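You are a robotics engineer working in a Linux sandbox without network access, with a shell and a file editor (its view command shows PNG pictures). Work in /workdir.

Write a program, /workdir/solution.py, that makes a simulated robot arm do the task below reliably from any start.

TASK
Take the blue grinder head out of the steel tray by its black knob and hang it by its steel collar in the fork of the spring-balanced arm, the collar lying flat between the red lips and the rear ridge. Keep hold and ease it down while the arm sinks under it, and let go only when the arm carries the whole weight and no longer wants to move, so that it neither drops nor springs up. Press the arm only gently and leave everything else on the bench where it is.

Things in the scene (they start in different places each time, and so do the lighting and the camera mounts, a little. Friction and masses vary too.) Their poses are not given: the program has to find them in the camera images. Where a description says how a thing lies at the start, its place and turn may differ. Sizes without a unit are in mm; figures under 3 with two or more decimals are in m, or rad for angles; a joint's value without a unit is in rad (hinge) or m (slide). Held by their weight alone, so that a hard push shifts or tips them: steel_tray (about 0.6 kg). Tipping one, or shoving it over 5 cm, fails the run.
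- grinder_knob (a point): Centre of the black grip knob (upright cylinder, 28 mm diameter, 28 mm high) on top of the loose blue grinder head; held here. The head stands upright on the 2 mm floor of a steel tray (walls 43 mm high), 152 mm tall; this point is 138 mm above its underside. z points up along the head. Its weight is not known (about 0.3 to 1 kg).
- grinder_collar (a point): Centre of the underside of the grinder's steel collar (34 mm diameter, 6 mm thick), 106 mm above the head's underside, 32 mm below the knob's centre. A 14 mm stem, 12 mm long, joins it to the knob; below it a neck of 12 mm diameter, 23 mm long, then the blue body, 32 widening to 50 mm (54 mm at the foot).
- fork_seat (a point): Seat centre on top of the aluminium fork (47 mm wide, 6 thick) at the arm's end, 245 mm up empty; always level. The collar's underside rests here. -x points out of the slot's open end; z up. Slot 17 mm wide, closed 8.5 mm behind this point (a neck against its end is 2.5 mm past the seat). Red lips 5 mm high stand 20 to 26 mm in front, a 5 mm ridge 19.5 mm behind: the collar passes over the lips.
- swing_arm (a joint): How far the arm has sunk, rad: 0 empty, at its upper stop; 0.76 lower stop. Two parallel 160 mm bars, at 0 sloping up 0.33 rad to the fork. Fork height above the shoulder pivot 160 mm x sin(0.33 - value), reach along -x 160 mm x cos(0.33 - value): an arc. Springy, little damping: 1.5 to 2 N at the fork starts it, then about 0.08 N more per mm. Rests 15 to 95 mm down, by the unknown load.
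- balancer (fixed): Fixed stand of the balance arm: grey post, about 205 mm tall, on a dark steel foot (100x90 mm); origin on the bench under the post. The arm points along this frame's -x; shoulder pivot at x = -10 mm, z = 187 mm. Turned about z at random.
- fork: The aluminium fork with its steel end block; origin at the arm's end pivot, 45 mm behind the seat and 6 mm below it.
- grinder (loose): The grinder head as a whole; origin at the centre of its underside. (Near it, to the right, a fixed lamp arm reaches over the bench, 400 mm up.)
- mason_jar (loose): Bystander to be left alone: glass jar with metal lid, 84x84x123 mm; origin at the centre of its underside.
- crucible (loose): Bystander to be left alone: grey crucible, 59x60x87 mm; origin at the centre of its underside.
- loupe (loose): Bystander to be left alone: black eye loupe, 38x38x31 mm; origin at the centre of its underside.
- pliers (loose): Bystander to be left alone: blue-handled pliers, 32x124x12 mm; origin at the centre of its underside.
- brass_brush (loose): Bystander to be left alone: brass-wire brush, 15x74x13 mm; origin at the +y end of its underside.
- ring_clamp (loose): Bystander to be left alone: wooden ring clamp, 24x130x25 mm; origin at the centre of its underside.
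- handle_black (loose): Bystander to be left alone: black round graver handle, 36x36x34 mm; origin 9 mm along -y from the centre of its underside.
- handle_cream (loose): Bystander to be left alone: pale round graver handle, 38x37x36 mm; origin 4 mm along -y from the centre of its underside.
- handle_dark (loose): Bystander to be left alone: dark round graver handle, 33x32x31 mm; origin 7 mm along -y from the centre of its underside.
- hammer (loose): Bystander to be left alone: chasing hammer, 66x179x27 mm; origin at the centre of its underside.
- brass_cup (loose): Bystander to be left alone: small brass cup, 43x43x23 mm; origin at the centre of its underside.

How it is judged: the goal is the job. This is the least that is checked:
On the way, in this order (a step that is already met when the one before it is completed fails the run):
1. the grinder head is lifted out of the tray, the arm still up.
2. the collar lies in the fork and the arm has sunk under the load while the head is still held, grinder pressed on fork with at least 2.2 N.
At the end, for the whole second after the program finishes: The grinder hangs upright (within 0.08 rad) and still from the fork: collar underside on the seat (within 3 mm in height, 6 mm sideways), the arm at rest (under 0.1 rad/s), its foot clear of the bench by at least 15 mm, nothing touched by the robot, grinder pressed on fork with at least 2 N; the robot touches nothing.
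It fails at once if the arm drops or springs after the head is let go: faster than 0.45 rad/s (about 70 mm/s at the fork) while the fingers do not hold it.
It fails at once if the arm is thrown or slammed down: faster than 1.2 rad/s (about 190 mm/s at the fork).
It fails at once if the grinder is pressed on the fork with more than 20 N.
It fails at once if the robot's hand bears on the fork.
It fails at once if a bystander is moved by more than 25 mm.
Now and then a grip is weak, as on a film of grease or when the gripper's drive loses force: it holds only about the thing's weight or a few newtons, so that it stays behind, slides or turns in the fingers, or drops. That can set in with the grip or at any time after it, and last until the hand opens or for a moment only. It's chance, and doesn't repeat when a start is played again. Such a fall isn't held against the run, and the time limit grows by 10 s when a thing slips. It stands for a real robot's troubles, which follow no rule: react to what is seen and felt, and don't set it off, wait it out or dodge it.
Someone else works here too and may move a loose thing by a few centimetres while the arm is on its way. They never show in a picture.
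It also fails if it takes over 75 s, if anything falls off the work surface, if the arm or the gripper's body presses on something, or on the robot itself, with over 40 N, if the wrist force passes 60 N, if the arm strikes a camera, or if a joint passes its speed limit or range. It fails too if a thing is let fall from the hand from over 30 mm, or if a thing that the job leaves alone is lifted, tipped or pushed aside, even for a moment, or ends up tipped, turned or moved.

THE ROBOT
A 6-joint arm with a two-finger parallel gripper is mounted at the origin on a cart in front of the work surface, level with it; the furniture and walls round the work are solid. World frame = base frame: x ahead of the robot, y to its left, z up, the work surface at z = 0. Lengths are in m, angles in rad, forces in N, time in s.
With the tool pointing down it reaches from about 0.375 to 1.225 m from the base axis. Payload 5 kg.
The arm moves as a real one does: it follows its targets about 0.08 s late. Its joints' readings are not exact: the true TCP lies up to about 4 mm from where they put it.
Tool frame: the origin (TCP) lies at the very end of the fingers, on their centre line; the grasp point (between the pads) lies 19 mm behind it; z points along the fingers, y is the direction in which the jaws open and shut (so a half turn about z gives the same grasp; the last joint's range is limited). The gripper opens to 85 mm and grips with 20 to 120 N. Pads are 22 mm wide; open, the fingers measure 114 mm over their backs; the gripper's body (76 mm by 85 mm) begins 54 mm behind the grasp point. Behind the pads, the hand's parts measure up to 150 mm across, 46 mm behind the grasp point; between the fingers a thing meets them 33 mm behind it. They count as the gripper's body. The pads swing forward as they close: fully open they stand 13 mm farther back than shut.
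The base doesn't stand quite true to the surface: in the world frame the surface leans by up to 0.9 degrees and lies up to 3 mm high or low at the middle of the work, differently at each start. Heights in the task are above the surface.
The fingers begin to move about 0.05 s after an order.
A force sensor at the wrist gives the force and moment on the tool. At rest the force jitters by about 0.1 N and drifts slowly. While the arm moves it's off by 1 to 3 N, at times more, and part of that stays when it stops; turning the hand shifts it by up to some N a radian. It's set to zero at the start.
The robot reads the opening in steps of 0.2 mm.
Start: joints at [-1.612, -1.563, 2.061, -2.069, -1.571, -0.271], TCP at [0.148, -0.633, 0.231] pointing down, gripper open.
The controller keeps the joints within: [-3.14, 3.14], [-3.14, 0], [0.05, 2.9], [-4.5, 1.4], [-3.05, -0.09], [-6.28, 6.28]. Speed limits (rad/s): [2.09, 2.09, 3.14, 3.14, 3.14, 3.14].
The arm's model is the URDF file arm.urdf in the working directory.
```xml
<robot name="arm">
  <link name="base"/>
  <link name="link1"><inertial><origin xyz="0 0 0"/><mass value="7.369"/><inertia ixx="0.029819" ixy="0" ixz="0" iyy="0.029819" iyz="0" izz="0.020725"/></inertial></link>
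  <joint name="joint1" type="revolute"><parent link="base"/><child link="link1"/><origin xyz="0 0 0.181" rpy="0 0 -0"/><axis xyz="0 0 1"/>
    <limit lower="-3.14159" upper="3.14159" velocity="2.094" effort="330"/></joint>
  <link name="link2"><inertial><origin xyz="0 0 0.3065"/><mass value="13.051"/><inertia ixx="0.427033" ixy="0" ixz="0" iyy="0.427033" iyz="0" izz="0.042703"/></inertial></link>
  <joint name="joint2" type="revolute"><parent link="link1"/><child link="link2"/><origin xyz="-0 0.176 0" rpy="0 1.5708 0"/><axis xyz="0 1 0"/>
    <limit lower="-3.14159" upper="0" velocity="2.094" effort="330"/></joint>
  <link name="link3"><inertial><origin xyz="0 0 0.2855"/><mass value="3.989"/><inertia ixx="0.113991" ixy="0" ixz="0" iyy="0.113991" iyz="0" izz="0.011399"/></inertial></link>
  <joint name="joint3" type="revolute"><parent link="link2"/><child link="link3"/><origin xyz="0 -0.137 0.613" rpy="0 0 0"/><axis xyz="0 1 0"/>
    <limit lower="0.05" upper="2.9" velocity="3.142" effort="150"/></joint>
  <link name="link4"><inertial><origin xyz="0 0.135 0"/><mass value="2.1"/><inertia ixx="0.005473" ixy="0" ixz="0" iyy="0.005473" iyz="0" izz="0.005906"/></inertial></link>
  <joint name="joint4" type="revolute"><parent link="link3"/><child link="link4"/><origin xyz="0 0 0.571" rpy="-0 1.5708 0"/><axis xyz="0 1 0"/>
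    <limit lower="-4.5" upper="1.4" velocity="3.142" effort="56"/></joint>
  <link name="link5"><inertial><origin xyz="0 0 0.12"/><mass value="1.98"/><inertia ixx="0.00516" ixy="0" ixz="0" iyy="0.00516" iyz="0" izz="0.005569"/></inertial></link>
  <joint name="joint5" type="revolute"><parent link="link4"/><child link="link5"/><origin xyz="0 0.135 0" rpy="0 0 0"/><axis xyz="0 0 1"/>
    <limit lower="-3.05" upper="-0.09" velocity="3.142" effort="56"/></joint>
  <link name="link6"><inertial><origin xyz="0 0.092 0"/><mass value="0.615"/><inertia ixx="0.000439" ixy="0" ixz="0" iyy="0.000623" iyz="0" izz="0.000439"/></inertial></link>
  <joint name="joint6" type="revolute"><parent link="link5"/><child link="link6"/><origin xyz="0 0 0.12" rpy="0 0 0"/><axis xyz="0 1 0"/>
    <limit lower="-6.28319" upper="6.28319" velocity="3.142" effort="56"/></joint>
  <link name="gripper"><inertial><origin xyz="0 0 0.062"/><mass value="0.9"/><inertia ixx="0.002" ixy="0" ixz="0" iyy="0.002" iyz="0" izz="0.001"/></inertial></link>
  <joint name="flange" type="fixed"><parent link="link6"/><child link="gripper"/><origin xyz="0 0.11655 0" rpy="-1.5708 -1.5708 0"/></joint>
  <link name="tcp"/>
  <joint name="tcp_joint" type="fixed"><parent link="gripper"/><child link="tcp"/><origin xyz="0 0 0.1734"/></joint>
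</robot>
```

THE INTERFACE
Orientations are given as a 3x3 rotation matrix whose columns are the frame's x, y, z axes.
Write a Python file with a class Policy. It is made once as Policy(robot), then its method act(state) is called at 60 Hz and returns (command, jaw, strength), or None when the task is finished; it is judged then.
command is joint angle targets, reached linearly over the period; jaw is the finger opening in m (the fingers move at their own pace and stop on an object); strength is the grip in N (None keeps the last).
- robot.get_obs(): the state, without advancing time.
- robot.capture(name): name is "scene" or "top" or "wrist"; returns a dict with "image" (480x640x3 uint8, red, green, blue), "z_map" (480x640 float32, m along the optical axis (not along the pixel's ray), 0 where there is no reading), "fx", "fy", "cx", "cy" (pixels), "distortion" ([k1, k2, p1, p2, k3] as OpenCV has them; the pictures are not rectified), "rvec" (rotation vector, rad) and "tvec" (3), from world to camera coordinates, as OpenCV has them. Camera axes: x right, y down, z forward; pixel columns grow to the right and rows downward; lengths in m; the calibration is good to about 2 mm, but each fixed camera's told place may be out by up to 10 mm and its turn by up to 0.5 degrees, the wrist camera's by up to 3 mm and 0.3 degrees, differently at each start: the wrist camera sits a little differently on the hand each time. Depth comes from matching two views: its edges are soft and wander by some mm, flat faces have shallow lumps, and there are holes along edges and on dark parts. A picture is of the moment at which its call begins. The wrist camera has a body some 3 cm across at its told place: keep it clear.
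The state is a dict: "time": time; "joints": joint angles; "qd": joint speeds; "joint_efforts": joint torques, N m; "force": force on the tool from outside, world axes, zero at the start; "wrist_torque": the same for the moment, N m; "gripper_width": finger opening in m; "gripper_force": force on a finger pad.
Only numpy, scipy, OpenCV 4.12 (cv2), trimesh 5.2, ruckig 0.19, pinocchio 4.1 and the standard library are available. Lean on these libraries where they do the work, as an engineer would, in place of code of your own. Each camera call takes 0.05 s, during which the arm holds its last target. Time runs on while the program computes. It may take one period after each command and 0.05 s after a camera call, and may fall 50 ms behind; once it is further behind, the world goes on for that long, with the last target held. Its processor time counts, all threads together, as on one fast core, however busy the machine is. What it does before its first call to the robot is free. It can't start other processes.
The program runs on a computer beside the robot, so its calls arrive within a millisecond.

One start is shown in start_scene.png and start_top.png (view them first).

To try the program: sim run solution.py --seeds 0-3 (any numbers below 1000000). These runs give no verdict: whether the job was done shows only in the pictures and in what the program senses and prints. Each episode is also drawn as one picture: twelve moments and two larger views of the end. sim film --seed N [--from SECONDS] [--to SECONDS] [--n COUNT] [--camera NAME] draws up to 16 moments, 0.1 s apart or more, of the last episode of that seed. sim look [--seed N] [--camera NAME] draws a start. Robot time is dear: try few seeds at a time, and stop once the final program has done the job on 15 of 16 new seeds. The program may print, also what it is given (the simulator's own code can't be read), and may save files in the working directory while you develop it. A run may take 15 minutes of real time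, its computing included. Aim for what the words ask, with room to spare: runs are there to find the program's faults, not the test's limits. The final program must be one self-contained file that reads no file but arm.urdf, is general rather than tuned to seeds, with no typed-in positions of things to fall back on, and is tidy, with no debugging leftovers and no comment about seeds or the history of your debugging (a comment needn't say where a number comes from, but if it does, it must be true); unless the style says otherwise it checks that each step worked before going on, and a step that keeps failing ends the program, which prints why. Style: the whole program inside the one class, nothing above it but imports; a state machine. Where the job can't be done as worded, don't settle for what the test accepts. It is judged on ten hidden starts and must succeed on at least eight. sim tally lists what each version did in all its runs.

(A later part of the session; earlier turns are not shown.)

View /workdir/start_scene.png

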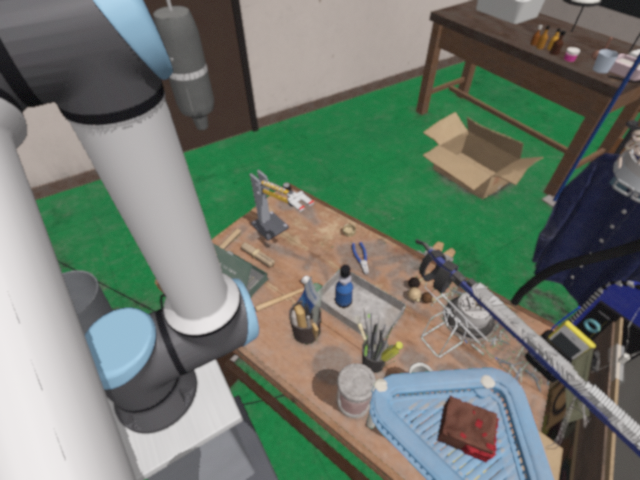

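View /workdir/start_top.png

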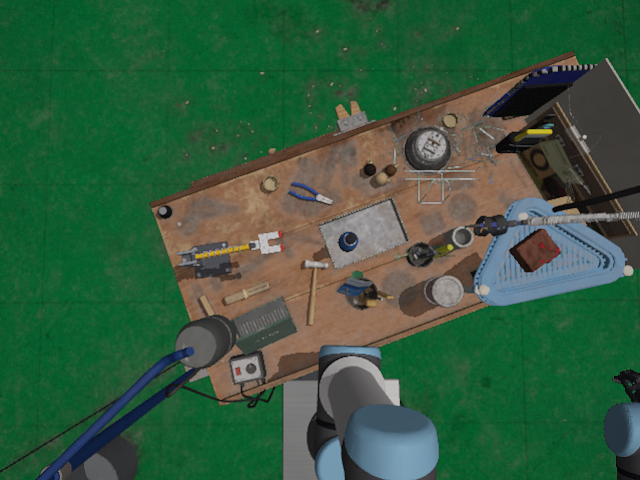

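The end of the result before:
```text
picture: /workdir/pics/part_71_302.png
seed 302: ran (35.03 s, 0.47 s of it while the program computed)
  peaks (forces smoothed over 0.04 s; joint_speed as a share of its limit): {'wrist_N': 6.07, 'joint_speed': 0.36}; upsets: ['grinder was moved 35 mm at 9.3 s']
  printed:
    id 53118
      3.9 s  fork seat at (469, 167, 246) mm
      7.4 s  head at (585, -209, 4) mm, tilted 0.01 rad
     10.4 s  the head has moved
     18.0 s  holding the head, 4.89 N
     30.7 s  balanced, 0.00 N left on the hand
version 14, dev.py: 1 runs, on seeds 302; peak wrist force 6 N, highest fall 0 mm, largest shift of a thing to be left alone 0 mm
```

```bash
cd /workdir && sim tally; ls -la; python3 -c "import ast,sys; t=ast.parse(open('solution.py').read()); print([type(n).__name__ for n in t.body])"; grep -n -i -E "seed|debug|open\(|imwrite|np\.save" solution.py
```

```bash
cd /workdir && sed -n 1,520p solution.py
```

```bash
cd /workdir && sed -n 520,1000p solution.py
```

```text
versions 1-2: 6 runs
version 3, probe.py: 2 runs, on seeds 1-2; peak wrist force 1 N, highest fall 0 mm, largest shift of a thing to be left alone 0 mm
version 4, dev.py: 6 runs, on seeds 0-1,5,7,16,22; peak wrist force 10 N, highest fall 0 mm, largest shift of a thing to be left alone 0 mm
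version 5, tip.py: 3 runs, on seeds 1-2,16; peak wrist force 16 N, highest fall 0 mm, largest shift of a thing to be left alone 8 mm
version 6, tip.py: 2 runs, on seeds 1,16; peak wrist force 8 N, highest fall 0 mm, largest shift of a thing to be left alone 4 mm
version 7, tip.py: 2 runs, on seeds 2,16; peak wrist force 8 N, highest fall 0 mm, largest shift of a thing to be left alone 7 mm
version 8, dev.py: 8 runs, on seeds 100-107; peak wrist force 9 N, highest fall 0 mm, largest shift of a thing to be left alone 0 mm
version 9, dev.py: 4 runs, on seeds 100,106,209-210; peak wrist force 9 N, highest fall 0 mm, largest shift of a thing to be left alone 0 mm
version 10, slip.py: 3 runs, on seeds 0-1,106; peak wrist force 9 N, highest fall 1 mm, largest shift of a thing to be left alone 0 mm
version 11, solution.py as it stands: 16 runs, on seeds 300-315; peak wrist force 10 N, highest fall 0 mm, largest shift of a thing to be left alone 9 mm
version 12, dev.py: 1 runs, on seeds 313; peak wrist force 6 N, highest fall 0 mm, largest shift of a thing to be left alone 0 mm
version 13, dev.py: 1 runs, on seeds 308; peak wrist force 6 N, highest fall 0 mm, largest shift of a thing to be left alone 0 mm
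version 14, dev.py: 1 runs, on seeds 302; peak wrist force 6 N, highest fall 0 mm, largest shift of a thing to be left alone 0 mm
total 1260
drwxr-xr-x  4 agent agent   4096 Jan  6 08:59 .
drwxr-xr-x 23 root  root    4096 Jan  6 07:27 ..
-rw-r--r--  1 agent agent    473 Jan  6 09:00 a.py
-rw-r--r--  1 agent agent   2861 Jan  1  1970 arm.urdf
drwxr-xr-x  2 agent agent   4096 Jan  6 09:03 data
-rw-r--r--  1 agent agent  52336 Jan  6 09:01 dev.py
-rw-r--r--  1 agent agent    813 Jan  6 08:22 devtail.py
-rw-r--r--  1 agent agent  27168 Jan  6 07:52 edit.py
-rw-r--r--  1 agent agent   4664 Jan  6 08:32 edit10.py
-rw-r--r--  1 agent agent   7919 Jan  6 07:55 edit2.py
-rw-r--r--  1 agent agent   1860 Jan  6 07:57 edit3.py
-rw-r--r--  1 agent agent   2215 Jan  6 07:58 edit4.py
-rw-r--r--  1 agent agent   2060 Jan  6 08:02 edit5.py
-rw-r--r--  1 agent agent    637 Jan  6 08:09 edit6.py
-rw-r--r--  1 agent agent   6450 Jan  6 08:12 edit7.py
-rw-r--r--  1 agent agent    929 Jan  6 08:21 edit8.py
-rw-r--r--  1 agent agent   2267 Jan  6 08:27 edit9.py
-rw-r--r--  1 agent agent    620 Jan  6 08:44 films.txt
-rw-r--r--  1 agent agent    624 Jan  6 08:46 films2.txt
-rw-r--r--  1 agent agent    468 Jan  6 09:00 films3.txt
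-rw-r--r--  1 agent agent    546 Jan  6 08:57 films4.txt
-rw-r--r--  1 agent agent   1921 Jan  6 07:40 lib.py
-rw-r--r--  1 agent agent   2100 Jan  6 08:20 looks.txt
-rw-r--r--  1 agent agent   1149 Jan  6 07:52 off.py
-rw-r--r--  1 agent agent   2725 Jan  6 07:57 off2.py
-rw-r--r--  1 agent agent   1688 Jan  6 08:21 off3.py
-rw-r--r--  1 agent agent    989 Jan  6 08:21 off4.py
drwxr-xr-x  2 agent agent  12288 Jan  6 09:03 pics
-rw-r--r--  1 agent agent   3995 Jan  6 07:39 probe.py
-rw-r--r--  1 agent agent    725 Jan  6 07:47 show.py
-rw-r--r--  1 agent agent  52189 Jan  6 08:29 slip.py
-rw-r--r--  1 agent agent    731 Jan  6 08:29 sliptail.py
-rw-r--r--  1 agent agent  51515 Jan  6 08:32 solution.py
-rw-r--r--  1 agent agent 413157 Jan  1  1970 start_scene.png
-rw-r--r--  1 agent agent 447855 Jan  1  1970 start_top.png
-rw-r--r--  1 agent agent  50473 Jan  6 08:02 tip.py
-rw-r--r--  1 agent agent    660 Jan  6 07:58 tiptail.py
-rw-r--r--  1 agent agent  38923 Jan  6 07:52 v1.py
['Import', 'ImportFrom', 'Import', 'Import', 'Import', 'Import', 'ImportFrom', 'ImportFrom', 'ImportFrom', 'ImportFrom', 'ClassDef']
```

```text
import itertools
from collections import Counter, deque

import cv2
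import numpy as np
import pinocchio as pin
import ruckig
from scipy.interpolate import BPoly
from scipy.ndimage import map_coordinates
from scipy.optimize import least_squares
from scipy.spatial import cKDTree


class Policy:
    """Hangs the grinder head in the fork of the balance arm.

    A state machine: each state is a generator that yields once per control period and returns
    the name of the next state.

        survey -> measure_fork -> find_head -> reach -> grip -> carry -> insert -> ease_down
               -> balance -> release -> inspect

    A head that has slipped goes back to find_head by way of set_down and let_go; one that has
    fallen over is raised by pivot and stand_up.

    The hand leans away from the balancer, which keeps the wrist clear of what hangs over the
    bench and shows the wrist camera the collar and the lips together. The wrist sensor guards
    the moves; weighing is done at rest from the joint efforts, which keep their zero better.
    Hand poses are those of the grasp point, with the tool's axes.
    """

    class Halt(Exception):
        """The job cannot go on; the message says why."""

    DT = 1 / 60
    MAX_TRIES = 6
    Z = np.array([0.0, 0.0, 1.0])

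    # Hand.
    GRASP_TO_TCP = 0.019
    OPEN = 0.056
    LIGHT_FORCE, GRIP_FORCE, FULL_FORCE = 20.0, 70.0, 120.0
    LEANS = (0.3, 0.4, 0.5)
    HOVER = 0.06
    MAX_SLIDE = 0.016   # the pads still have a fair hold of a knob that has slid this far
    MAX_ELBOW = 2.65    # folded further, the wrist nears the robot's own shoulder

    # Grinder head: heights above its underside, and its outline as (radius, height).
    KNOB_H, COLLAR_H, KNOB_WIDTH = 0.138, 0.106, 0.028
    OUTLINE = ((0, .152), (.0125, .152), (.014, .1505), (.014, .124), (.007, .124), (.007, .112),
               (.017, .112), (.017, .106), (.006, .106), (.006, .083), (.016, .083), (.0215, .078),
               (.025, .071), (.025, .008), (.027, .008), (.027, 0), (0, 0))
    HEAD_BALLS = ((.018, .029), (.04, .026), (.06, .025), (.115, .017))   # (height, radius), for clearance

    # Balancer.
    SEAT_H, LIP_AHEAD, LIP_SPACING = 0.245, 0.0227, 0.032
    BAR, BAR_SLOPE, MAX_SINK = 0.160, 0.33, 0.112
    PRELOAD, SPRING = 1.5, 80.0     # N to start the arm (at least), N per m after that
    PASS_H = 0.011      # collar over the seat: above the lips, with the body still under the fork
    RED_LEVELS = (24, 38, 14, 55)   # tried in turn, as the light's colour varies
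    STANDOFF = 0.045    # where the neck waits in front of the seat

    # Arm capsules: joint, two ends in its frame, radius. The upper arm's is padded because thin
    # cords do not show in the depth pictures.
    CAPSULES = ((2, (0, 0, .2), (0, 0, .613), .13), (3, (0, .14, 0), (0, 0, 0), .11),
                (3, (0, 0, .1), (0, 0, .571), .055), (4, (0, -.035, 0), (0, .135, 0), .058),
                (5, (0, 0, -.03), (0, 0, .13), .056), (6, (0, -.015, 0), (0, .11, 0), .056))

    def __init__(self, robot):
        self.robot = robot
        self.model = pin.buildModelFromUrdf("arm.urdf")
        self.data = self.model.createData()
        self.tcp = self.model.getFrameId("tcp")
        self.lowest, self.highest = self.model.lowerPositionLimit + 0.05, self.model.upperPositionLimit - 0.05
        self.highest[2] = self.MAX_ELBOW
        self.to_tcp = pin.SE3(np.eye(3), self.GRASP_TO_TCP * self.Z)
        self.arm_balls = [(j, np.linspace(a, b, int(np.linalg.norm(np.subtract(a, b)) / (0.7 * r)) + 2), r)
                          for j, a, b, r in self.CAPSULES]
        self.outline_field = self.make_outline_field()
        self.pixel_rays = {}
        self.history = deque(maxlen=8)
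        self.tare_rows, self.tare_efforts = [], []
        self.up, self.bench_z = self.Z, 0.0
        self.jaw, self.strength = self.OPEN, self.GRIP_FORCE
        self.head = None        # (underside centre, axis) of the grinder, as last seen
        self.in_hand = None     # the same in the hand's frame, while it is held
        self.home = None        # where it last stood
        self.seat = self.out = None   # the empty fork's seat, and the direction out of its slot
        self.machine = self.run()

    def act(self, state):
        self.obs = state
        self.history.append(state)
        try:
            next(self.machine)
        except StopIteration:
            return None
        return self.q, self.jaw, self.strength

    def run(self):
        self.q = np.array(self.obs["joints"])
        self.pose = self.hand_at(self.q)
        state, tries = "survey", Counter()
        try:
            while state != "done":
                tries[state] += 1
                if tries[state] > self.MAX_TRIES:
                    raise self.Halt("this step keeps failing")
                state = yield from getattr(self, state)()
        except self.Halt as why:
            self.say(f"STOPPED in {state}: {why}")

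    def say(self, text):
        print(f"{self.obs['time']:5.1f} s  {text}")

    @staticmethod
    def in_mm(point):
        return "({:.0f}, {:.0f}, {:.0f}) mm".format(*(point * 1e3))

    # ------------------------------------------------------------------ states

    def survey(self):
        """Finds the fork, the head and the obstacles from afar, and swings over to the fork."""
        yield from self.wait(0.15)
        self.tare()
        top, scene = self.capture("top"), self.capture("scene")
        fork, head = self.spot_fork(top, 50) or self.spot_fork(top, 28), self.spot_head(top)
        if fork is None or head is None:
            self.say("the fork or the head cannot be made out from afar")
            return "survey"
        self.seat, self.out = fork
        self.head, self.home = (head, self.Z), head
        wrist = self.robot.capture("wrist")
        self.camera_in_hand = self.pose.actInv(self.camera_pose(wrist)[1])
        far = np.vstack([self.obstacle_points(view, 0.04) for view in (top, scene)])
        far = self.apart_from(far, self.balancer_points(), 0.04)
        far = np.vstack([far, far[far[:, 2] > 0.3] - 0.035 * self.Z])   # hidden undersides
        self.seen_points = np.empty((0, 3))
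        self.add_obstacles(far, 0.05)
        self.lean = min(self.LEANS, key=lambda lean: self.crowding([self.fork_view(lean)]) + 0.02 * lean)
        goal = self.fork_view(self.lean)
        turn = [np.arctan2(p.translation[1], p.translation[0]) for p in (self.pose, goal)]

        def via(share, radius, height):
            angle = turn[0] + share * (turn[1] - turn[0])
            return np.array([radius * np.cos(angle), radius * np.sin(angle), height])
        routes = [[self.pose.translation + 0.12 * self.Z, via(0.4, r1, z), via(0.65, r2, z + 0.03),
                   goal.translation + 0.1 * self.Z + 0.08 * self.out]
                  for r1 in (0.5, 0.6, 0.7) for r2 in (0.25, 0.33, 0.41) for z in (0.36, 0.43)]
        if not (yield from self.move(goal, 0.45, self.best_route(goal, routes), limit=15.0)):
            raise self.Halt("the hand met something on the way to the fork")
        return "measure_fork"

    def measure_fork(self):
        """Measures the empty fork with the hand turned as it will be for hanging."""
        yield from self.settle()
        self.tare()
        view = self.capture("wrist")
        fork = self.locate_fork(view, self.seat, 0.035)
        if fork is None:
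            self.say("the lips are not where they seemed to be")
            yield from self.move(self.shifted(0.015 * (self.Z + self.out)), 0.1)
            return "measure_fork"
        self.fit_bench(view)
        self.seat = fork[0]
        self.out = self.unit(self.level(fork[1]))
        self.add_obstacles(self.obstacle_points(view, 0.008), 0.05)
        self.say(f"fork seat at {self.in_mm(self.seat)}")
        return "find_head"

    def find_head(self):
        """Looks for the head from high enough to see it though it has been moved or has fallen."""
        last, side = self.head[0], np.cross(self.up, self.out)
        for spot in (last, self.home + 0.04 * self.out, last + 0.1 * side, last - 0.06 * side):
            over = np.r_[spot[:2], self.bench_z + 0.3]
            views = [(self.leaning(over + (0.02 + 0.1 * lean) * heading, heading, lean), lean)
                     for heading in self.headings(self.up) for lean in (0.0, self.lean)]
            goal, _ = min(views, key=lambda v: self.crowding([v[0]]) + self.turn_cost(v[0]) + 0.1 * v[1])
            yield from self.travel(goal)
            yield from self.settle()
            self.tare()
            view = self.capture("wrist")
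            head = self.search_head(view)
            if head is not None:
                self.head = head
                self.add_obstacles(self.obstacle_points(view, 0.008), 0.036)
                self.say(f"head at {self.in_mm(head[0])}, tilted {self.tilt():.2f} rad")
                offset = self.collar() - self.seat
                if offset @ self.up > -self.MAX_SINK and np.linalg.norm(self.level(offset)) < 0.03:
                    raise self.Halt("the head has been dropped on to the fork")
                return "reach"
        raise self.Halt("the head is nowhere to be seen")

    def reach(self):
        """Brings the open fingers round the knob, looking again on the way in."""
        standing = self.tilt() < 0.3

        def grasp(heading, lean):
            base, axis = self.head
            pose = self.leaning(base + self.KNOB_H * axis, heading, lean, self.up if self.tilt() < 0.04 else axis)
            return self.backed(0.001 if standing else 0.003, pose)

        def cost(choice):
            pose = grasp(*choice)
            poses = [self.backed(self.HOVER, pose), self.backed(0.03, pose), pose, self.shifted(0.06 * self.up, pose)]
            if standing:
                return self.crowding(poses) + self.turn_cost(pose) + 0.25 * (choice[1] - self.lean)
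            return self.crowding(poses) + 0.5 * abs(pose.rotation[2, 1]) + 0.1 * abs(choice[1] - 1.2)
        leans = (self.lean, 0.55, 0.75) if standing else (0.7, 0.9, 1.1, 1.3, 1.5, 1.7)
        choice = min(itertools.product(self.headings(self.head[1]), leans), key=cost)
        if self.blocked([grasp(*choice)]):
            raise self.Halt("there is no room for the hand at the knob")
        yield from self.travel(self.backed(self.HOVER, grasp(*choice)))
        for gap in (0.025, 0.0, None):
            yield from self.settle()
            if gap:
                self.tare()
            view = self.capture("wrist")
            head = self.fit_head(view, self.head) or self.search_head(view)
            if head is None or np.linalg.norm(head[0] + self.COLLAR_H * head[1] - self.collar()) > 0.008:
                self.say("the head has moved")
                break
            self.head = head
            if gap is None:
                return "grip"
            if not (yield from self.move(self.backed(gap, grasp(*choice)), 0.08, limit=4.0)):
                self.say("the fingers met something")
                break
        yield from self.move(self.backed(self.HOVER, grasp(*choice)), 0.1)
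        if head is None:
            return "find_head"
        self.head = head
        self.add_obstacles(self.obstacle_points(view, 0.008), 0.036)
        return "reach"

    def grip(self):
        """Closes on the knob, lifts the head just off the floor and weighs it."""
        self.in_hand = (self.pose.actInv(self.head[0]), self.pose.rotation.T @ self.head[1])
        standing = self.tilt() < 0.3
        if self.tilt() < 0.04:
            self.home = self.head[0]
        self.strength = self.GRIP_FORCE if standing else self.LIGHT_FORCE
        yield from self.move_jaw(self.KNOB_WIDTH - 0.002, 0.05)
        self.jaw = 0.0
        yield from self.wait(0.3)
        if not self.knob_in_fingers() or self.obs["gripper_force"] < 0.5 * self.strength:
            self.say(f"bad grip: {self.obs['gripper_width'] * 1e3:.1f} mm, {self.obs['gripper_force']:.0f} N")
            return "let_go"
        if not standing:
            return "pivot"
        lifted = yield from self.move(self.shifted(0.008 * self.up), 0.03, limit=25.0)
        yield from self.settle()
        self.weight = -self.load() @ self.up
        if not (self.check_hold() and lifted and self.slide() < 0.006 and self.weight > 2.0):
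            self.say("the head did not come up cleanly")
            return "set_down"
        self.say(f"holding the head, {self.weight:.2f} N")
        return "carry"

    def carry(self):
        """Takes the head over the tray's wall to just in front of the slot."""
        goal = self.hang_pose(self.STANDOFF * self.out + self.PASS_H * self.up)
        start, end, side = self.pose.translation, goal.translation, np.cross(self.up, self.out)
        below = max(0.0, end[2] - start[2])
        routes = []
        for ahead, aside, rise in itertools.product((0.0, 0.03, 0.07), (0.0, -0.07, 0.07), (0.65, 1.0)):
            via = end + ahead * self.out + aside * side
            routes.append([start + rise * below * self.Z, via - 0.15 * below * self.Z, via])
        arrived = yield from self.move(goal, 0.2, self.best_route(goal, routes), limit=6.0)
        yield from self.settle()
        if not self.check_hold() or self.slide() > self.MAX_SLIDE:
            return "set_down"
        if arrived:
            return "insert"
        self.say(f"the carry was interrupted; the knob has slid {self.slide() * 1e3:.0f} mm")
        slipped = self.strength == self.FULL_FORCE
        touching = np.linalg.norm(self.load() + self.weight * self.up) > 1.0
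        nearer_home = np.linalg.norm(self.head[0] - self.home) < np.linalg.norm(self.collar() - self.seat)
        return "set_down" if nearer_home and (slipped or touching) else "carry"

    def insert(self):
        """Slides the neck into the slot and checks the collar against the lips."""
        ahead = np.clip((self.collar() - self.seat) @ self.out, 0.0, self.STANDOFF)
        arrived = yield from self.move(self.hang_pose(ahead * self.out + self.PASS_H * self.up), 0.05)
        if arrived:
            arrived = yield from self.move(self.hang_pose(self.PASS_H * self.up), 0.04, limit=3.5)
        yield from self.settle()
        if not self.check_hold():
            return "let_go"
        fork = self.look(lambda view: self.locate_fork(view, self.seat, 0.02))
        if fork is not None:
            if abs((fork[0] - self.seat) @ self.up) < 0.003:
                self.seat = fork[0]
            if np.linalg.norm(self.level(self.collar() - fork[0])) < 0.0015:
                return "ease_down"
        self.say(f"the collar is not yet over the seat; the knob has slid {self.slide() * 1e3:.0f} mm")
        if not arrived and np.linalg.norm(self.level(self.load())) > 2.0:
            yield from self.move(self.shifted(0.008 * self.out), 0.03)
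            self.head = (self.head[0] + 0.008 * self.out, self.head[1])
        return "insert"

    def ease_down(self):
        """Lays the collar on the seat and follows the arm's arc until little weight is left."""
        zero = self.wrist_force() - self.load()
        self.sink, self.yielded = (self.seat - self.collar()) @ self.up, np.zeros(3)
        self.seated = self.shifted(-self.arc(self.sink))
        speed, squeeze = 0.0, self.obs["gripper_force"]
        while self.knob_in_fingers():
            force = self.wrist_force() - zero
            borne = -force @ self.up
            if borne < 0.3 or self.sink > (self.weight - self.PRELOAD) / self.SPRING:
                return "balance"
            if self.slipping(squeeze):
                yield from self.settle()
                if self.check_hold():
                    return "ease_down"
                break
            wanted = 0.012 if borne > self.weight - 1.0 else min(0.03, 0.004 + 1.2 * borne / self.SPRING)
            speed += np.clip(wanted - speed, -0.06 * self.DT, 0.06 * self.DT)
            self.sink += speed * self.DT
            self.yielded += 0.0004 * self.DT * self.level(force)
            self.command(self.shifted(self.arc(self.sink) + self.yielded, self.seated))
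            yield
        self.say("the knob slid out of the fingers before the arm had all the weight")
        return "release"

    def balance(self):
        """Trims the hand's place until it neither carries the head nor presses on the arm."""
        for trims_left in range(12, -1, -1):
            yield from self.settle()
            force = self.load()
            drive = force @ (self.arc(self.sink + 0.0005) - self.arc(self.sink - 0.0005)) / 0.001
            if not trims_left or (abs(drive) < 0.05 and np.linalg.norm(self.level(force)) < 0.4):
                break
            self.sink += np.clip(0.95 * drive / self.SPRING, -0.015, 0.015)
            self.yielded += 0.00008 * self.level(force)
            if self.sink > self.MAX_SINK:
                raise self.Halt("the arm does not take the weight")
            yield from self.move(self.shifted(self.arc(self.sink) + self.yielded, self.seated), 0.015, limit=6.0)
        if abs(drive) > 0.15:
            raise self.Halt(f"the arm does not come to balance ({drive:.2f} N left)")
        self.say(f"balanced, {drive:.2f} N left on the hand")
        self.check_seating()
        return "release"

    def release(self):
        """Opens the fingers gently and draws them clear."""
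        yield from self.open_hand(0.01 if self.knob_in_fingers() else 0.15)
        yield from self.move(self.backed(0.045), 0.08)
        return "inspect"

    def inspect(self):
        """Confirms that the head hangs still in the fork."""
        let_go_at, places = self.collar(), []
        yield from self.settle()
        for _ in range(40):
            places.append(self.check_seating(quiet=bool(places)))
            if len(places) >= 3 and np.ptp(np.array(places[-3:]) @ self.up) < 0.001:
                moved = np.linalg.norm(places[-1] - let_go_at)
                self.say(f"DONE: the head hangs still, {moved * 1e3:.1f} mm from where it was let go")
                return "done"
            yield from self.wait(0.12)
        raise self.Halt("the arm keeps swinging")

    def pivot(self):
        """Raises a fallen head's knob in a light grip, so that the head turns up on its foot.

        Friction stops it short of plumb; the hand leans the same way to allow for that.
        """
        base, axis = self.head
        start, ways = self.pose.translation, []
        for share, lean in itertools.product((0.3, 0.55, 0.8), (-0.22, 0.0, 0.25)):
            end = start + share * self.level(base - start)
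            end[2] = base[2] + self.KNOB_H - 0.01
            goal, route = self.leaning(end, -axis, lean), [np.r_[start[:2], start[2] + 0.7 * (end[2] - start[2])]]
            poses = self.along(goal, route)
            if not self.blocked(poses):
                room = np.exp(-self.gaps(poses, self.arm_balls) / 0.012).mean()
                ways.append((room + lean - 0.3 * share, goal, route))
        if not ways:
            raise self.Halt("there is no room to raise the head")
        _, goal, route = min(ways, key=lambda way: way[0])
        yield from self.move(goal, 0.12, route, limit=15.0, mind_slip=False)
        self.strength = self.FULL_FORCE
        yield from self.settle()
        if not self.check_hold():
            return "let_go"
        self.say(f"raised the head to a tilt of {self.tilt():.2f} rad; the knob has slid {self.slide() * 1e3:.0f} mm")
        return "stand_up"

    def stand_up(self):
        """Lifts a tilted head clear and turns it upright."""
        base, axis = self.head
        spots = [(base + h * axis) * [1, 1, 0] for h in (0.04, 0.13)] + [self.home * [1, 1, 0]]
        goals = [self.holding(spot + (self.bench_z + height) * self.Z, heading)
                 for spot in spots for height in (0.065, 0.11) for heading in self.headings(self.up)]
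        goals = sorted(goals, key=lambda pose: self.crowding([pose]) + self.turn_cost(pose, self.pose))[:20]
        start = self.pose.translation
        goal, route = self.best_way([(goal, [start + rise * self.Z, goal.translation + 0.3 * rise * self.Z])
                                     for goal in goals for rise in (0.04, 0.11)])
        yield from self.move(goal, 0.2, route, limit=20.0, mind_slip=False)
        yield from self.settle()
        self.weight = -self.load() @ self.up
        if not self.check_hold():
            return "let_go"
        lean = np.arctan2(-self.in_hand[1][0], -self.in_hand[1][2])
        fit_to_hang = 0.1 < lean < 0.65 and self.slide() < 0.008 and self.tilt() < 0.05 and self.weight > 2.0
        self.say(f"the head is upright again, the hand leaning {lean:.2f} rad")
        return "carry" if fit_to_hang else "set_down"

    def set_down(self):
        """Stands a badly held head back where it last stood."""
        if not self.knob_in_fingers():
            return "let_go"
        if np.linalg.norm(self.head[0] - self.home) > 0.015 or self.tilt() > 0.1:
            goals = [self.holding(self.home + 0.012 * self.up, heading) for heading in self.headings(self.up)]
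            goals = sorted(goals, key=lambda pose: self.crowding([pose]) + self.turn_cost(pose, self.pose))[:4]
            start = self.pose.translation
            ways = [(goal, [start + ahead * self.out, *(goal.translation + h * self.Z for h in (rise, 0.06))])
                    for goal in goals for ahead in (0.0, 0.06) for rise in (0.06, 0.11, 0.16)]
            goal, route = self.best_way(ways)
            yield from self.move(goal, 0.2, route, limit=10.0, mind_slip=False)
            yield from self.settle()
            if not self.check_hold():
                return "let_go"
            yield from self.move(self.holding(self.head[0], self.pose.rotation[:, 0]), 0.05, mind_slip=False)
            yield from self.settle()
        borne = -self.load() @ self.up
        if borne > 1.0:
            depth = (self.head[0] - self.home) @ self.up + 0.008
            if (yield from self.move(self.shifted(-depth * self.up), 0.012, limit=0.7 * borne, mind_slip=False)):
                raise self.Halt("the head finds no floor to stand on")
        return "let_go"

    def let_go(self):
        """Opens the hand and backs off, to start the grasp afresh."""
        yield from self.open_hand(0.05)
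        yield from self.move(self.backed(0.04), 0.1)
        return "find_head"

    # ------------------------------------------------------------------ geometry of the job

    @staticmethod
    def unit(vector):
        return vector / np.linalg.norm(vector)

    def level(self, vector):
        return vector - self.up * (vector @ self.up)

    def leaning(self, point, heading, lean, axis=None):
        """Hand pose at a point, leaning from an axis towards a heading, with the camera on that side."""
        axis = self.up if axis is None else axis
        heading = self.unit(heading - axis * (heading @ axis))
        z = -np.sin(lean) * heading - np.cos(lean) * axis
        x = np.cos(lean) * heading - np.sin(lean) * axis
        return pin.SE3(np.column_stack([x, np.cross(z, x), z]), point)

    def headings(self, axis):
        """Directions all round an axis."""
        first = self.out if axis @ self.up > 0.95 else self.up
        return [pin.exp3(angle * axis) @ first for angle in np.radians(np.arange(-180, 180, 20))]

    def shifted(self, offset, pose=None):
        pose = self.pose if pose is None else pose
        return pin.SE3(pose.rotation, pose.translation + offset)

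    def backed(self, distance, pose=None):
        pose = self.pose if pose is None else pose
        return self.shifted(-distance * pose.rotation[:, 2], pose)

    def fork_view(self, lean):
        return self.leaning(self.seat + 0.06 * self.up + 0.015 * self.out, self.out, lean)

    def collar(self):
        return self.head[0] + self.COLLAR_H * self.head[1]

    def tilt(self):
        return np.arccos(min(1.0, self.head[1] @ self.up))

    def slide(self):
        """How far the knob's centre lies below the grasp point."""
        return -self.in_hand[0] @ self.in_hand[1] - self.KNOB_H

    def holding(self, spot, heading):
        """Hand pose that holds the head upright with its underside at a spot."""
        base, axis = self.in_hand
        rotation = self.leaning(spot, heading, self.lean).rotation
        rotation = pin.Quaternion.FromTwoVectors(rotation @ axis, self.up).matrix() @ rotation
        return pin.SE3(rotation, spot - rotation @ base)

    def hang_pose(self, offset):
        """Hand pose that holds the head upright with its collar at this offset from the seat."""
        return self.holding(self.seat + offset - self.COLLAR_H * self.up, self.out)

    def arc(self, sink):
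        """How far the seat has moved when the fork has sunk by this much."""
        height = self.BAR * np.sin(self.BAR_SLOPE) - max(sink, 0.0)
        reach = np.sqrt(self.BAR ** 2 - height ** 2) - self.BAR * np.cos(self.BAR_SLOPE)
        return reach * self.out - sink * self.up

    # ------------------------------------------------------------------ checks

    def knob_in_fingers(self):
        return -0.008 < self.obs["gripper_width"] - self.KNOB_WIDTH < 0.003

    def slipping(self, squeeze):
        """True if the pads' force has sagged from this squeeze; the hand then grips its hardest."""
        if self.obs["gripper_force"] >= 0.88 * squeeze:
            return False
        self.say("the grip is giving way")
        self.strength = self.FULL_FORCE
        return True

    def check_hold(self):
        """Measures the head in the hand, where it may have slid or swung; false if it is gone."""
        base, axis = self.pose.act(self.in_hand[0]), self.pose.rotation @ self.in_hand[1]
        self.head = (base, axis)
        knob, hinge = base + self.KNOB_H * axis, self.pose.rotation[:, 1]
        axes = [pin.exp3(angle * hinge) @ axis for angle in np.linspace(-1.5, 1.5, 25)]
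        guesses = [(knob - (self.KNOB_H + slid) * a, a) for a in axes for slid in (0.0, 0.008, 0.016, 0.024)]
```

```text
        guesses = [(knob - (self.KNOB_H + slid) * a, a) for a in axes for slid in (0.0, 0.008, 0.016, 0.024)]
        head = self.look(lambda view: self.fit_best(view, guesses)) if self.knob_in_fingers() else None
        self.obs = self.robot.get_obs()
        if not self.knob_in_fingers():
            self.say("the knob has left the fingers")
            return False
        if head is None:
            raise self.Halt("the fingers hold something, but the head cannot be made out in them")
        self.head = head
        self.in_hand = (self.pose.actInv(head[0]), self.pose.rotation.T @ head[1])
        return True

    def check_seating(self, quiet=False):
        """Halts unless the collar is seen lying flat on the seat; returns where it is."""
        def both(view):
            fork = self.locate_fork(view, self.seat + self.arc(self.sink), 0.07)
            head = fork and self.fit_head(view, (fork[0] - self.COLLAR_H * self.up, self.up))
            return head and (fork, head)
        seen = self.look(both)
        if seen is None:
            raise self.Halt("the head cannot be seen in the fork")
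        fork, self.head = seen
        offset = self.collar() - fork[0]
        aside, above = np.linalg.norm(self.level(offset)), offset @ self.up
        report = (f"collar {aside * 1e3:.1f} mm beside and {above * 1e3:.1f} mm above the seat, "
                  f"tilt {self.tilt():.3f} rad, fork {(self.seat - fork[0]) @ self.up * 1e3:.1f} mm down")
        if aside > 0.0045 or abs(above) > 0.003 or self.tilt() > 0.08:
            raise self.Halt("badly seated: " + report)
        if not quiet:
            self.say(report)
        return self.collar()

    # ------------------------------------------------------------------ motion

    def hand_at(self, q):
        pin.framesForwardKinematics(self.model, self.data, q)
        return self.data.oMf[self.tcp] * self.to_tcp.inverse()

    def solve(self, pose, q):
        """Joint angles for a hand pose, near q; None if it is out of range."""
        target = pose * self.to_tcp
        for _ in range(25):
            pin.framesForwardKinematics(self.model, self.data, q)
            error = pin.log6(self.data.oMf[self.tcp].actInv(target)).vector
            if np.abs(error).max() < 1e-6:
                inside = (q > self.lowest) & (q < self.highest)
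                return q if inside.all() else None
            step = np.linalg.solve(pin.computeFrameJacobian(self.model, self.data, q, self.tcp), error)
            q = q + step / max(1.0, 2.0 * np.abs(step).max())
        return None

    def command(self, pose):
        q = self.solve(pose, self.q)
        if q is None:
            raise self.Halt("the pose is out of reach")
        self.q, self.pose = q, pose

    def curve(self, goal, route=()):
        """Bezier path to a pose: its greatest rate of travel, and the pose over 0..1."""
        start = self.pose
        turn = pin.log3(goal.rotation @ start.rotation.T)
        bezier = BPoly(np.array([start.translation, *route, goal.translation])[:, None], [0, 1])
        rate = np.linalg.norm(bezier(np.linspace(0, 1, 20), 1), axis=1).max()
        return (np.hypot(rate, 0.2 * np.linalg.norm(turn)) + 1e-6,
                lambda u: pin.SE3(pin.exp3(u * turn) @ start.rotation, bezier(u)))

    def move(self, goal, speed, route=(), limit=10.0, mind_slip=True):
        """Moves smoothly to a pose. Stops short and returns false if the force on the hand
        changes by the limit, or if the head slips or is lost."""
        length, pose_at = self.curve(goal, route)
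        task = ruckig.InputParameter(1)
        task.current_position, task.target_position = [0.0], [length]
        task.max_velocity, task.max_acceleration, task.max_jerk = [speed], [2.5 * speed], [20 * speed]
        profile = ruckig.Trajectory(1)
        ruckig.Ruckig(1).calculate(task, profile)
        before, squeeze, held = self.wrist_force(), self.obs["gripper_force"], self.in_hand is not None
        for t in np.arange(self.DT, profile.duration + self.DT, self.DT):
            self.command(pose_at(profile.at_time(min(t, profile.duration))[0][0] / length))
            yield
            if held and (not self.knob_in_fingers() or (mind_slip and self.slipping(squeeze))):
                return False
            if np.linalg.norm(self.wrist_force(3) - before) > limit:
                self.command(self.hand_at(np.array(self.obs["joints"])))
                return False
        return True

    def travel(self, goal):
        """Moves the empty hand to a pose by the clearest of a few routes."""
        start, end = self.pose.translation, goal.translation
        away = -self.pose.rotation[:, 2], -goal.rotation[:, 2]
        step = (end - start) / 3
        routes = [[start + step + a * away[0] + c * self.out, end - step + b * away[1] + c * self.out]
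                  for a, b, c in itertools.product((0.0, 0.07), (0.0, 0.07, 0.14), (0.0, 0.06))]
        if not (yield from self.move(goal, 0.3, self.best_route(goal, routes), limit=15.0)):
            raise self.Halt("the hand met something on its way")

    def move_jaw(self, width, speed):
        steps = int(abs(width - self.jaw) / speed / self.DT) + 2
        for opening in np.linspace(self.jaw, width, steps):
            self.jaw = opening
            yield

    def open_hand(self, speed):
        """Takes the pads off the knob at this speed, then opens fully."""
        self.jaw = self.obs["gripper_width"]
        yield from self.move_jaw(self.KNOB_WIDTH + 0.003, speed)
        yield from self.move_jaw(self.OPEN, 0.07)
        yield from self.wait(0.2)
        self.in_hand, self.strength = None, self.GRIP_FORCE

    def wait(self, seconds):
        for _ in range(round(seconds / self.DT)):
            yield

    def settle(self):
        """Waits until the arm, which follows late, has been at rest for the whole history."""
        yield from self.wait(0.42)

    # ------------------------------------------------------------------ clearance

    def robot_balls(self, q, links, in_hand=None):
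        """Balls (x, y, z, radius) that cover these links, the hand and what it holds."""
        hand = self.hand_at(q)
        balls = [np.c_[ends @ self.data.oMi[j].rotation.T + self.data.oMi[j].translation, np.full(len(ends), r)]
                 for j, ends, r in links]
        half = (self.OPEN if self.in_hand is None else self.KNOB_WIDTH) / 2
        local = [(0, 0, -0.09, 0.043), (0, 0, -0.125, 0.045), (0, 0, -0.16, 0.045), (*self.camera_in_hand, 0.026)]
        for side in (-1, 1):
            local += [(0, side * (half + 0.006), 0.008, 0.012), (0, side * (half + 0.008), -0.015, 0.014),
                      (0, side * (half + 0.014), -0.046, 0.021), (0, side * 0.04, -0.07, 0.022)]
        if in_hand is not None:
            base, axis = in_hand
            local += [(*(base + height * axis), radius) for height, radius in self.HEAD_BALLS]
        local = np.array(local)
        local[:, :3] = local[:, :3] @ hand.rotation.T + hand.translation
        return np.vstack([*balls, local])

    def gaps(self, poses, links, in_hand=None):
        """The robot's least distance from an obstacle in each of these poses."""
        q, balls = self.q, []
        for pose in poses:
            q = self.solve(pose, q)
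            if q is None:
                return np.full(len(poses), -1.0)
            balls.append(self.robot_balls(q, links, in_hand))
        balls = np.vstack(balls)
        distances = self.obstacles.query(balls[:, :3], eps=0.05, distance_upper_bound=0.17)[0]
        distances = np.minimum(distances, balls[:, 2] - self.bench_z + 0.01)
        return (distances - balls[:, 3]).reshape(len(poses), -1).min(axis=1)

    def crowding(self, poses):
        """Cost that grows steeply as the robot or its load, in these poses, nears an obstacle."""
        return np.exp(-self.gaps(poses, self.arm_balls, self.in_hand) / 0.012).mean()

    def blocked(self, poses):
        """True if an obstacle is well inside the balls round the forearm, the wrist or the hand."""
        return self.gaps(poses, self.arm_balls[2:]).min() < -0.012

    def along(self, goal, route):
        """Poses sampled along a path, for checking its clearance."""
        pose_at = self.curve(goal, route)[1]
        count = 14 + int(5 * np.linalg.norm(pin.log3(goal.rotation @ self.pose.rotation.T)))
        return [pose_at(u) for u in np.linspace(0.06, 1.0, count)]

    def turn_cost(self, pose, other=None):
        """Cost of turning the hand from another pose, by default that for hanging."""
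        other = self.fork_view(self.lean) if other is None else other
        return 0.03 * np.linalg.norm(pin.log3(pose.rotation @ other.rotation.T))

    def best_way(self, ways):
        """The clearest of some (goal, route) pairs; halts if even that is blocked."""
        def cost(way):
            poses = self.along(*way)
            length = np.linalg.norm(np.diff([pose.translation for pose in poses], axis=0), axis=1).sum()
            return self.crowding(poses) + 0.1 * length + self.turn_cost(way[0], self.pose)
        for way in sorted(ways, key=cost)[:5]:
            if not self.blocked(self.along(*way)):
                return way
        raise self.Halt("there is no clear way for the arm")

    def best_route(self, goal, routes):
        return self.best_way([(goal, route) for route in routes])[1]

    def obstacle_points(self, view, roughness):
        """Points of a view, without the robot, the bench top and the smear along depth edges."""
        depth, kernel = view["z_map"], np.ones((3, 3), np.uint8)
        nearest = cv2.erode(np.where(depth > 0, depth, np.float32(9)), kernel)
        points = view["points"][(depth > 0) & (cv2.dilate(depth, kernel) - nearest < roughness)]
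        reach = np.hypot(points[:, 0], points[:, 1])
        points = points[(points[:, 2] > 0.025) & (points[:, 2] < 1.0) & (reach > 0.32) & (reach < 0.95)]
        cells = np.floor(points / 0.006).astype(np.int64) @ [1, 1000, 1000000]
        _, first = np.unique(cells, return_index=True)
        points = points[first]
        for ball in self.robot_balls(self.q, self.arm_balls[2:]):
            points = points[np.linalg.norm(points - ball[:3], axis=1) > ball[3] + min(0.03, roughness * 1.5)]
        return points[cKDTree(points).query(points, k=[5])[0][:, 0] < 0.014]

    @staticmethod
    def apart_from(points, others, distance):
        return points[cKDTree(others).query(points, distance_upper_bound=distance)[0] > distance]

    def balancer_points(self):
        """The fork and the upper bar, from their known shape."""
        side = np.cross(self.up, self.out)
        fork = [self.seat + a * self.out + b * side
                for a in np.linspace(-0.026, 0.026, 9) for b in np.linspace(-0.0235, 0.0235, 9)]
        pivot = self.seat - 0.045 * self.out - 0.006 * self.up
        shoulder = pivot - self.BAR * (np.cos(self.BAR_SLOPE) * self.out + np.sin(self.BAR_SLOPE) * self.up)
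        return np.vstack([fork, np.linspace(pivot, shoulder, 20) + 0.01 * self.up])

    def add_obstacles(self, points, head_radius):
        """Adds points to the obstacles, and takes out those that belong to the head."""
        base, axis = self.head
        spine = base + np.linspace(0.0, 0.145, 16)[:, None] * axis
        points = self.apart_from(np.vstack([self.seen_points, points]), spine[:8], head_radius)
        self.seen_points = self.apart_from(points, spine[8:], head_radius - 0.012)
        self.obstacles = cKDTree(np.vstack([self.seen_points, self.balancer_points()]))

    # ------------------------------------------------------------------ force

    def recent(self, key, count=8):
        return np.mean([state[key] for state in list(self.history)[-count:]], axis=0)

    def wrist_force(self, count=8):
        return self.recent("force", count)

    def effort_model(self):
        """At rest: the efforts that the URDF does not explain, and how they would depend on the
        base's tilt, on the hand's mass and its moments, and on the joints' offsets."""
        q, rest = self.recent("joints"), np.zeros(6)
        upright, tilts = self.model.gravity.linear.copy(), []
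        for direction in np.eye(3)[:2]:
            self.model.gravity.linear = 9.81 * direction
            tilts.append(pin.computeGeneralizedGravity(self.model, self.data, q).copy())
        self.model.gravity.linear = upright
        hand = pin.computeJointTorqueRegressor(self.model, self.data, q, rest, rest)[:, 50:54].copy()
        offsets = pin.computeGeneralizedGravityDerivatives(self.model, self.data, q)[:, 1:5].copy()
        excess = self.recent("joint_efforts") - pin.computeGeneralizedGravity(self.model, self.data, q)
        return excess, np.column_stack([*tilts, hand, offsets])

    def tare(self):
        """Records the efforts at rest with the hand empty and touching nothing."""
        excess, rows = self.effort_model()
        self.tare_efforts.append(excess)
        self.tare_rows.append(rows)

    def load(self):
        """Force on the hand from outside, from the joint efforts at rest."""
        rows, efforts = np.vstack(self.tare_rows), np.concatenate(self.tare_efforts)
        errors = np.linalg.solve(rows.T @ rows + 0.05 * np.eye(rows.shape[1]), rows.T @ efforts)
        excess, here = self.effort_model()
        jacobian = pin.computeFrameJacobian(self.model, self.data, self.q, self.tcp, pin.LOCAL_WORLD_ALIGNED)
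        return -np.linalg.solve(jacobian.T, excess - here @ errors)[:3]

    # ------------------------------------------------------------------ vision

    @staticmethod
    def camera_pose(view):
        rotation = cv2.Rodrigues(np.asarray(view["rvec"], float))[0].T
        return rotation, -rotation @ np.asarray(view["tvec"], float)

    @staticmethod
    def undistort(view, pixels):
        matrix = np.array([[view["fx"], 0, view["cx"]], [0, view["fy"], view["cy"]], [0, 0, 1]])
        pixels = np.asarray(pixels, float).reshape(-1, 1, 2)
        flat = cv2.undistortPoints(pixels, matrix, np.asarray(view["distortion"], float))
        return np.c_[flat[:, 0], np.ones(len(flat))]

    def capture(self, name):
        """A picture, with each pixel's point in the world and how red, yellow or blue it is.

        The colours rest on differences between the channels, which outlast glare on the lens.
        """
        view = dict(self.robot.capture(name))
        if name not in self.pixel_rays:
            pixels = np.dstack(np.meshgrid(np.arange(640), np.arange(480)))
            self.pixel_rays[name] = self.undistort(view, pixels).astype(np.float32).reshape(480, 640, 3)
        rotation, origin = self.camera_pose(view)
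        view["points"] = cv2.transform(self.pixel_rays[name] * view["z_map"][..., None], np.c_[rotation, origin])
        r, g, b = cv2.split(view["image"].astype(np.float32))
        view["redness"] = r - g - 2 * np.abs(g - b)
        view["yellowness"] = np.minimum(r, g) - b - np.abs(r - g)
        view["blue"] = (b - r > 8 + 0.1 * b) & (b - g > 0.3 * (b - r))
        return view

    def look(self, find):
        """What a finder makes of a wrist picture; a few pictures are tried before giving None."""
        for _ in range(4):
            found = find(self.capture("wrist"))
            if found is not None:
                return found
        return None

    def at_height(self, view, pixels, height):
        """Where the rays of these pixels cross a level plane."""
        rotation, origin = self.camera_pose(view)
        rays = self.undistort(view, pixels) @ rotation.T
        return origin + rays * ((height - origin[2]) / rays[:, 2:])

    def spot_fork(self, view, yellow_level):
        """Rough seat and slot direction: a pair of red lips with the yellow bars behind them."""
        pixels = np.argwhere(view["yellowness"] > yellow_level)[:, ::-1]
        if not len(pixels):
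            return None
        yellow = self.at_height(view, pixels, self.SEAT_H - 0.02)
        points = view["points"][view["z_map"] > 0]
        raised = points[np.abs(points[:, 2] - self.SEAT_H) < 0.03]
        for level in self.RED_LEVELS:
            _, _, stats, centres = cv2.connectedComponentsWithStats((view["redness"] > level).astype(np.uint8))
            small = (stats[:, cv2.CC_STAT_AREA] > 2) & (stats[:, cv2.CC_STAT_AREA] < 60)
            if small.sum() < 2:
                continue
            reds = self.at_height(view, centres[small], self.SEAT_H)
            for (i, j), sign in itertools.product(cKDTree(reds).query_pairs(self.LIP_SPACING + 0.007), (-1, 1)):
                across, middle = reds[i] - reds[j], (reds[i] + reds[j]) / 2
                out = sign * self.unit(np.cross(across, self.Z))
                behind, aside = (middle - yellow) @ out, (middle - yellow) @ self.unit(across)
                bars = yellow[(behind > 0.03) & (behind < 0.24) & (np.abs(aside) < 0.25 * behind)]
                if len(bars) < 30 or np.linalg.norm(across) < self.LIP_SPACING - 0.007:
                    continue
                along = np.linalg.svd(bars - np.median(bars, axis=0), full_matrices=False)[2][0]
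                along *= np.sign(along @ out)
                near, far = np.percentile((middle - bars) @ along, [10, 90])
                in_line = np.median(np.abs((middle - bars) @ np.cross(along, self.Z))) < 0.012
                seat = middle - self.LIP_AHEAD * along
                solid = (np.linalg.norm(raised - seat, axis=1) < 0.04).sum() > 10
                if along @ out > 0.95 and 0.06 < near < 0.12 and far > 0.15 and in_line and solid:
                    return seat, along
        return None

    def spot_head(self, top):
        """Rough place of the standing head: a blue ring of its size round something tall."""
        scale = top["fx"] / (self.camera_pose(top)[1][2] - 0.06)
        radius = np.hypot(*np.mgrid[-20:21, -20:21]) / scale
        ring, beyond = (radius > 0.014) & (radius < 0.026), (radius > 0.031) & (radius < 0.045)
        score = cv2.filter2D(top["blue"].astype(np.float32), -1, ring / ring.sum() - 2.0 * beyond / beyond.sum())
        height = cv2.dilate(np.where(top["z_map"] > 0, top["points"][..., 2], np.float32(0)), np.ones((9, 9), np.uint8))
        score[(height < 0.04) | (height > 0.28)] = 0
        _, best, _, pixel = cv2.minMaxLoc(score)
        return self.at_height(top, pixel, 0.06)[0] * [1, 1, 0] if best > 0.12 else None

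    def fit_bench(self, view):
        """Takes the true vertical and the bench's height from the plane of its top."""
        points = view["points"][::6, ::6][view["z_map"][::6, ::6] > 0].astype(float)
        points = points[np.abs(points[:, 2]) < 0.015]
        if len(points) > 500:
            terms = np.c_[points[:, :2] - self.head[0][:2], np.ones(len(points))]
            plane = least_squares(lambda p: terms @ p - points[:, 2], np.zeros(3), loss="cauchy", f_scale=0.001).x
            self.up, self.bench_z = self.unit(np.r_[-plane[:2], 1.0]), plane[2]

    def locate_fork(self, view, guess, tolerance):
        """Seat and slot direction from the lips' outlines and the depth of their tops."""
        for level in self.RED_LEVELS:
            _, labels, stats, centres = cv2.connectedComponentsWithStats((view["redness"] > level).astype(np.uint8))
            areas, lips = stats[:, cv2.CC_STAT_AREA], {}
            for i in np.flatnonzero((areas > 120) & (areas < 3000))[:30]:
                points = view["points"][(labels == i) & (view["z_map"] > 0)]
                if len(points) > 20:
                    point = np.median(points, axis=0)
                    if np.linalg.norm(point - guess - self.LIP_AHEAD * self.out) < 0.017 + tolerance:
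                        lips[i] = point[2]
            for i, j in itertools.combinations(lips, 2):
                left, right = self.at_height(view, centres[[i, j]], (lips[i] + lips[j]) / 2 - 0.0014)
                out = self.unit(np.cross(left - right, self.up))
                out *= np.sign(out @ self.out)
                alike = 0.7 < areas[i] / areas[j] < 1.4 and abs(lips[i] - lips[j]) < 0.004
                if alike and abs(np.linalg.norm(left - right) - self.LIP_SPACING) < 0.0015 and out @ self.out > 0.97:
                    return (left + right) / 2 - self.LIP_AHEAD * out - 0.0025 * self.up, out
        return None

    def make_outline_field(self):
        """Signed distance to the head's outline over (radius, height + 0.05), in 0.25 mm cells."""
        inside = np.zeros((1000, 800), np.uint8)
        half = np.array(self.OUTLINE)
        whole = np.vstack([half, half[::-1] * [-1, 1]]) + [0.1, 0.05]
        cv2.fillPoly(inside, [np.round(whole / 0.00025).astype(np.int32)], 1)
        field = cv2.distanceTransform(1 - inside, cv2.DIST_L2, 0) - cv2.distanceTransform(inside, cv2.DIST_L2, 0)
        return (field[:, 400:].T + 0.5) * 0.00025

    def head_distance(self, points, base, axis):
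        """Signed distance of points from the head's surface, and their heights along it."""
        height = (points - base) @ axis
        radius = np.linalg.norm(points - base - height[:, None] * axis, axis=1)
        cells = np.array([radius, height + 0.05]) / 0.00025
        return map_coordinates(self.outline_field, cells, order=1, mode="nearest", output=float), height

    def points_off_fingers(self, view, step):
        """A thinned set of a wrist picture's points, without the fingers, and which are blue."""
        valid = view["z_map"][::step, ::step] > 0
        points, blue = view["points"][::step, ::step][valid].astype(float), view["blue"][::step, ::step][valid]
        local = (points - self.pose.translation) @ self.pose.rotation
        fingers = ((np.abs(local[:, 0]) < 0.022) & (local[:, 2] < 0.024)
                   & (np.abs(local[:, 1]) > self.obs["gripper_width"] / 2 - 0.005))
        return points[~fingers], blue[~fingers]

    def fit_head(self, view, guess):
        """Fits the head's shape to the depth points near a guess; None if it does not fit."""
        points, blue = self.points_off_fingers(view, 3)
        near = np.linalg.norm(points - guess[0] - 0.08 * guess[1], axis=1) < 0.11
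        points, blue = points[near], blue[near]
        base, axis = guess
        for margin, scale in ((0.018, 0.004), (0.006, 0.0015), (0.003, 0.0007)):
            distance, height = self.head_distance(points, base, axis)
            chosen = points[(distance < margin) & (blue | (height > 0.109))]
            if len(chosen) < 80:
                return None
            chosen = chosen[::len(chosen) // 600 + 1]
            across = np.linalg.svd(axis[None])[2][1:]

            def placed(x, collar=base + self.COLLAR_H * axis, axis=axis, across=across):
                turned = self.unit(axis + 10 * x[3:] @ across)
                return collar + x[:3] - self.COLLAR_H * turned, turned
            fit = least_squares(lambda x: self.head_distance(chosen, *placed(x))[0], np.zeros(5),
                                loss="cauchy", f_scale=scale, x_scale=0.005, max_nfev=12, ftol=1e-3)
            base, axis = placed(fit.x)
        distance = self.head_distance(points, base, axis)[0]
        origin = self.camera_pose(view)[1]
        to_knob = self.unit(base + (self.KNOB_H - 0.005) * axis - origin)
        knob = distance[np.linalg.norm(np.cross(points - origin, to_knob), axis=1) < 0.008]
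        body = distance[blue & (distance < 0.015)]
        fits = len(knob) > 10 and len(body) > 60 and all(np.mean(np.abs(part) < 0.002) > 0.6 for part in (knob, body))
        return (base, axis) if fits and base[2] + self.KNOB_H * axis[2] > self.bench_z + 0.018 else None

    def fit_best(self, view, guesses):
        """Fits the head from the likeliest of many guesses."""
        points, blue = self.points_off_fingers(view, 6)
        near = np.linalg.norm(points - np.mean([b + 0.07 * a for b, a in guesses], axis=0), axis=1) < 0.15
        near &= points[:, 2] > self.bench_z + 0.01
        points, blue = points[near], blue[near]

        def misfit(guess):
            distance, height = self.head_distance(points, *guess)
            close = np.exp(-np.abs(distance) / 0.005)
            body, top = close[blue & (height < 0.09)].sum(), close[~blue & (height > 0.1)].sum()
            return -body - min(top, body)
        for guess in sorted(guesses, key=misfit)[:4]:
            head = self.fit_head(view, guess)
            if head is not None:
                return head
        return None

    def search_head(self, view):
        """Finds the head anywhere in a wrist picture, standing or lying."""
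        mask = cv2.morphologyEx(view["blue"].astype(np.uint8), cv2.MORPH_CLOSE, np.ones((7, 7), np.uint8))
        _, labels, stats, _ = cv2.connectedComponentsWithStats(mask)
        origin = self.camera_pose(view)[1]
        axes = [self.up] + [np.cos(rise) * heading + np.sin(rise) * self.up
                            for heading in self.headings(self.up) for rise in (-0.3, 0.0, 0.35, 0.7, 1.1)]
        for i in np.argsort(-stats[1:, cv2.CC_STAT_AREA])[:4] + 1:
            points = view["points"][(labels == i) & (view["z_map"] > 0)]
            if len(points) < 400:
                continue
            surface = np.median(points, axis=0)
            centre = surface + 0.02 * self.unit(surface - origin)
            standing = (np.r_[centre[:2], self.bench_z + 0.002], self.up)
            fallen = [(centre - 0.045 * axis, axis) for axis in axes]
            head = self.fit_head(view, standing) or self.fit_best(view, fallen)
            if head is not None:
                return head
        return None
```

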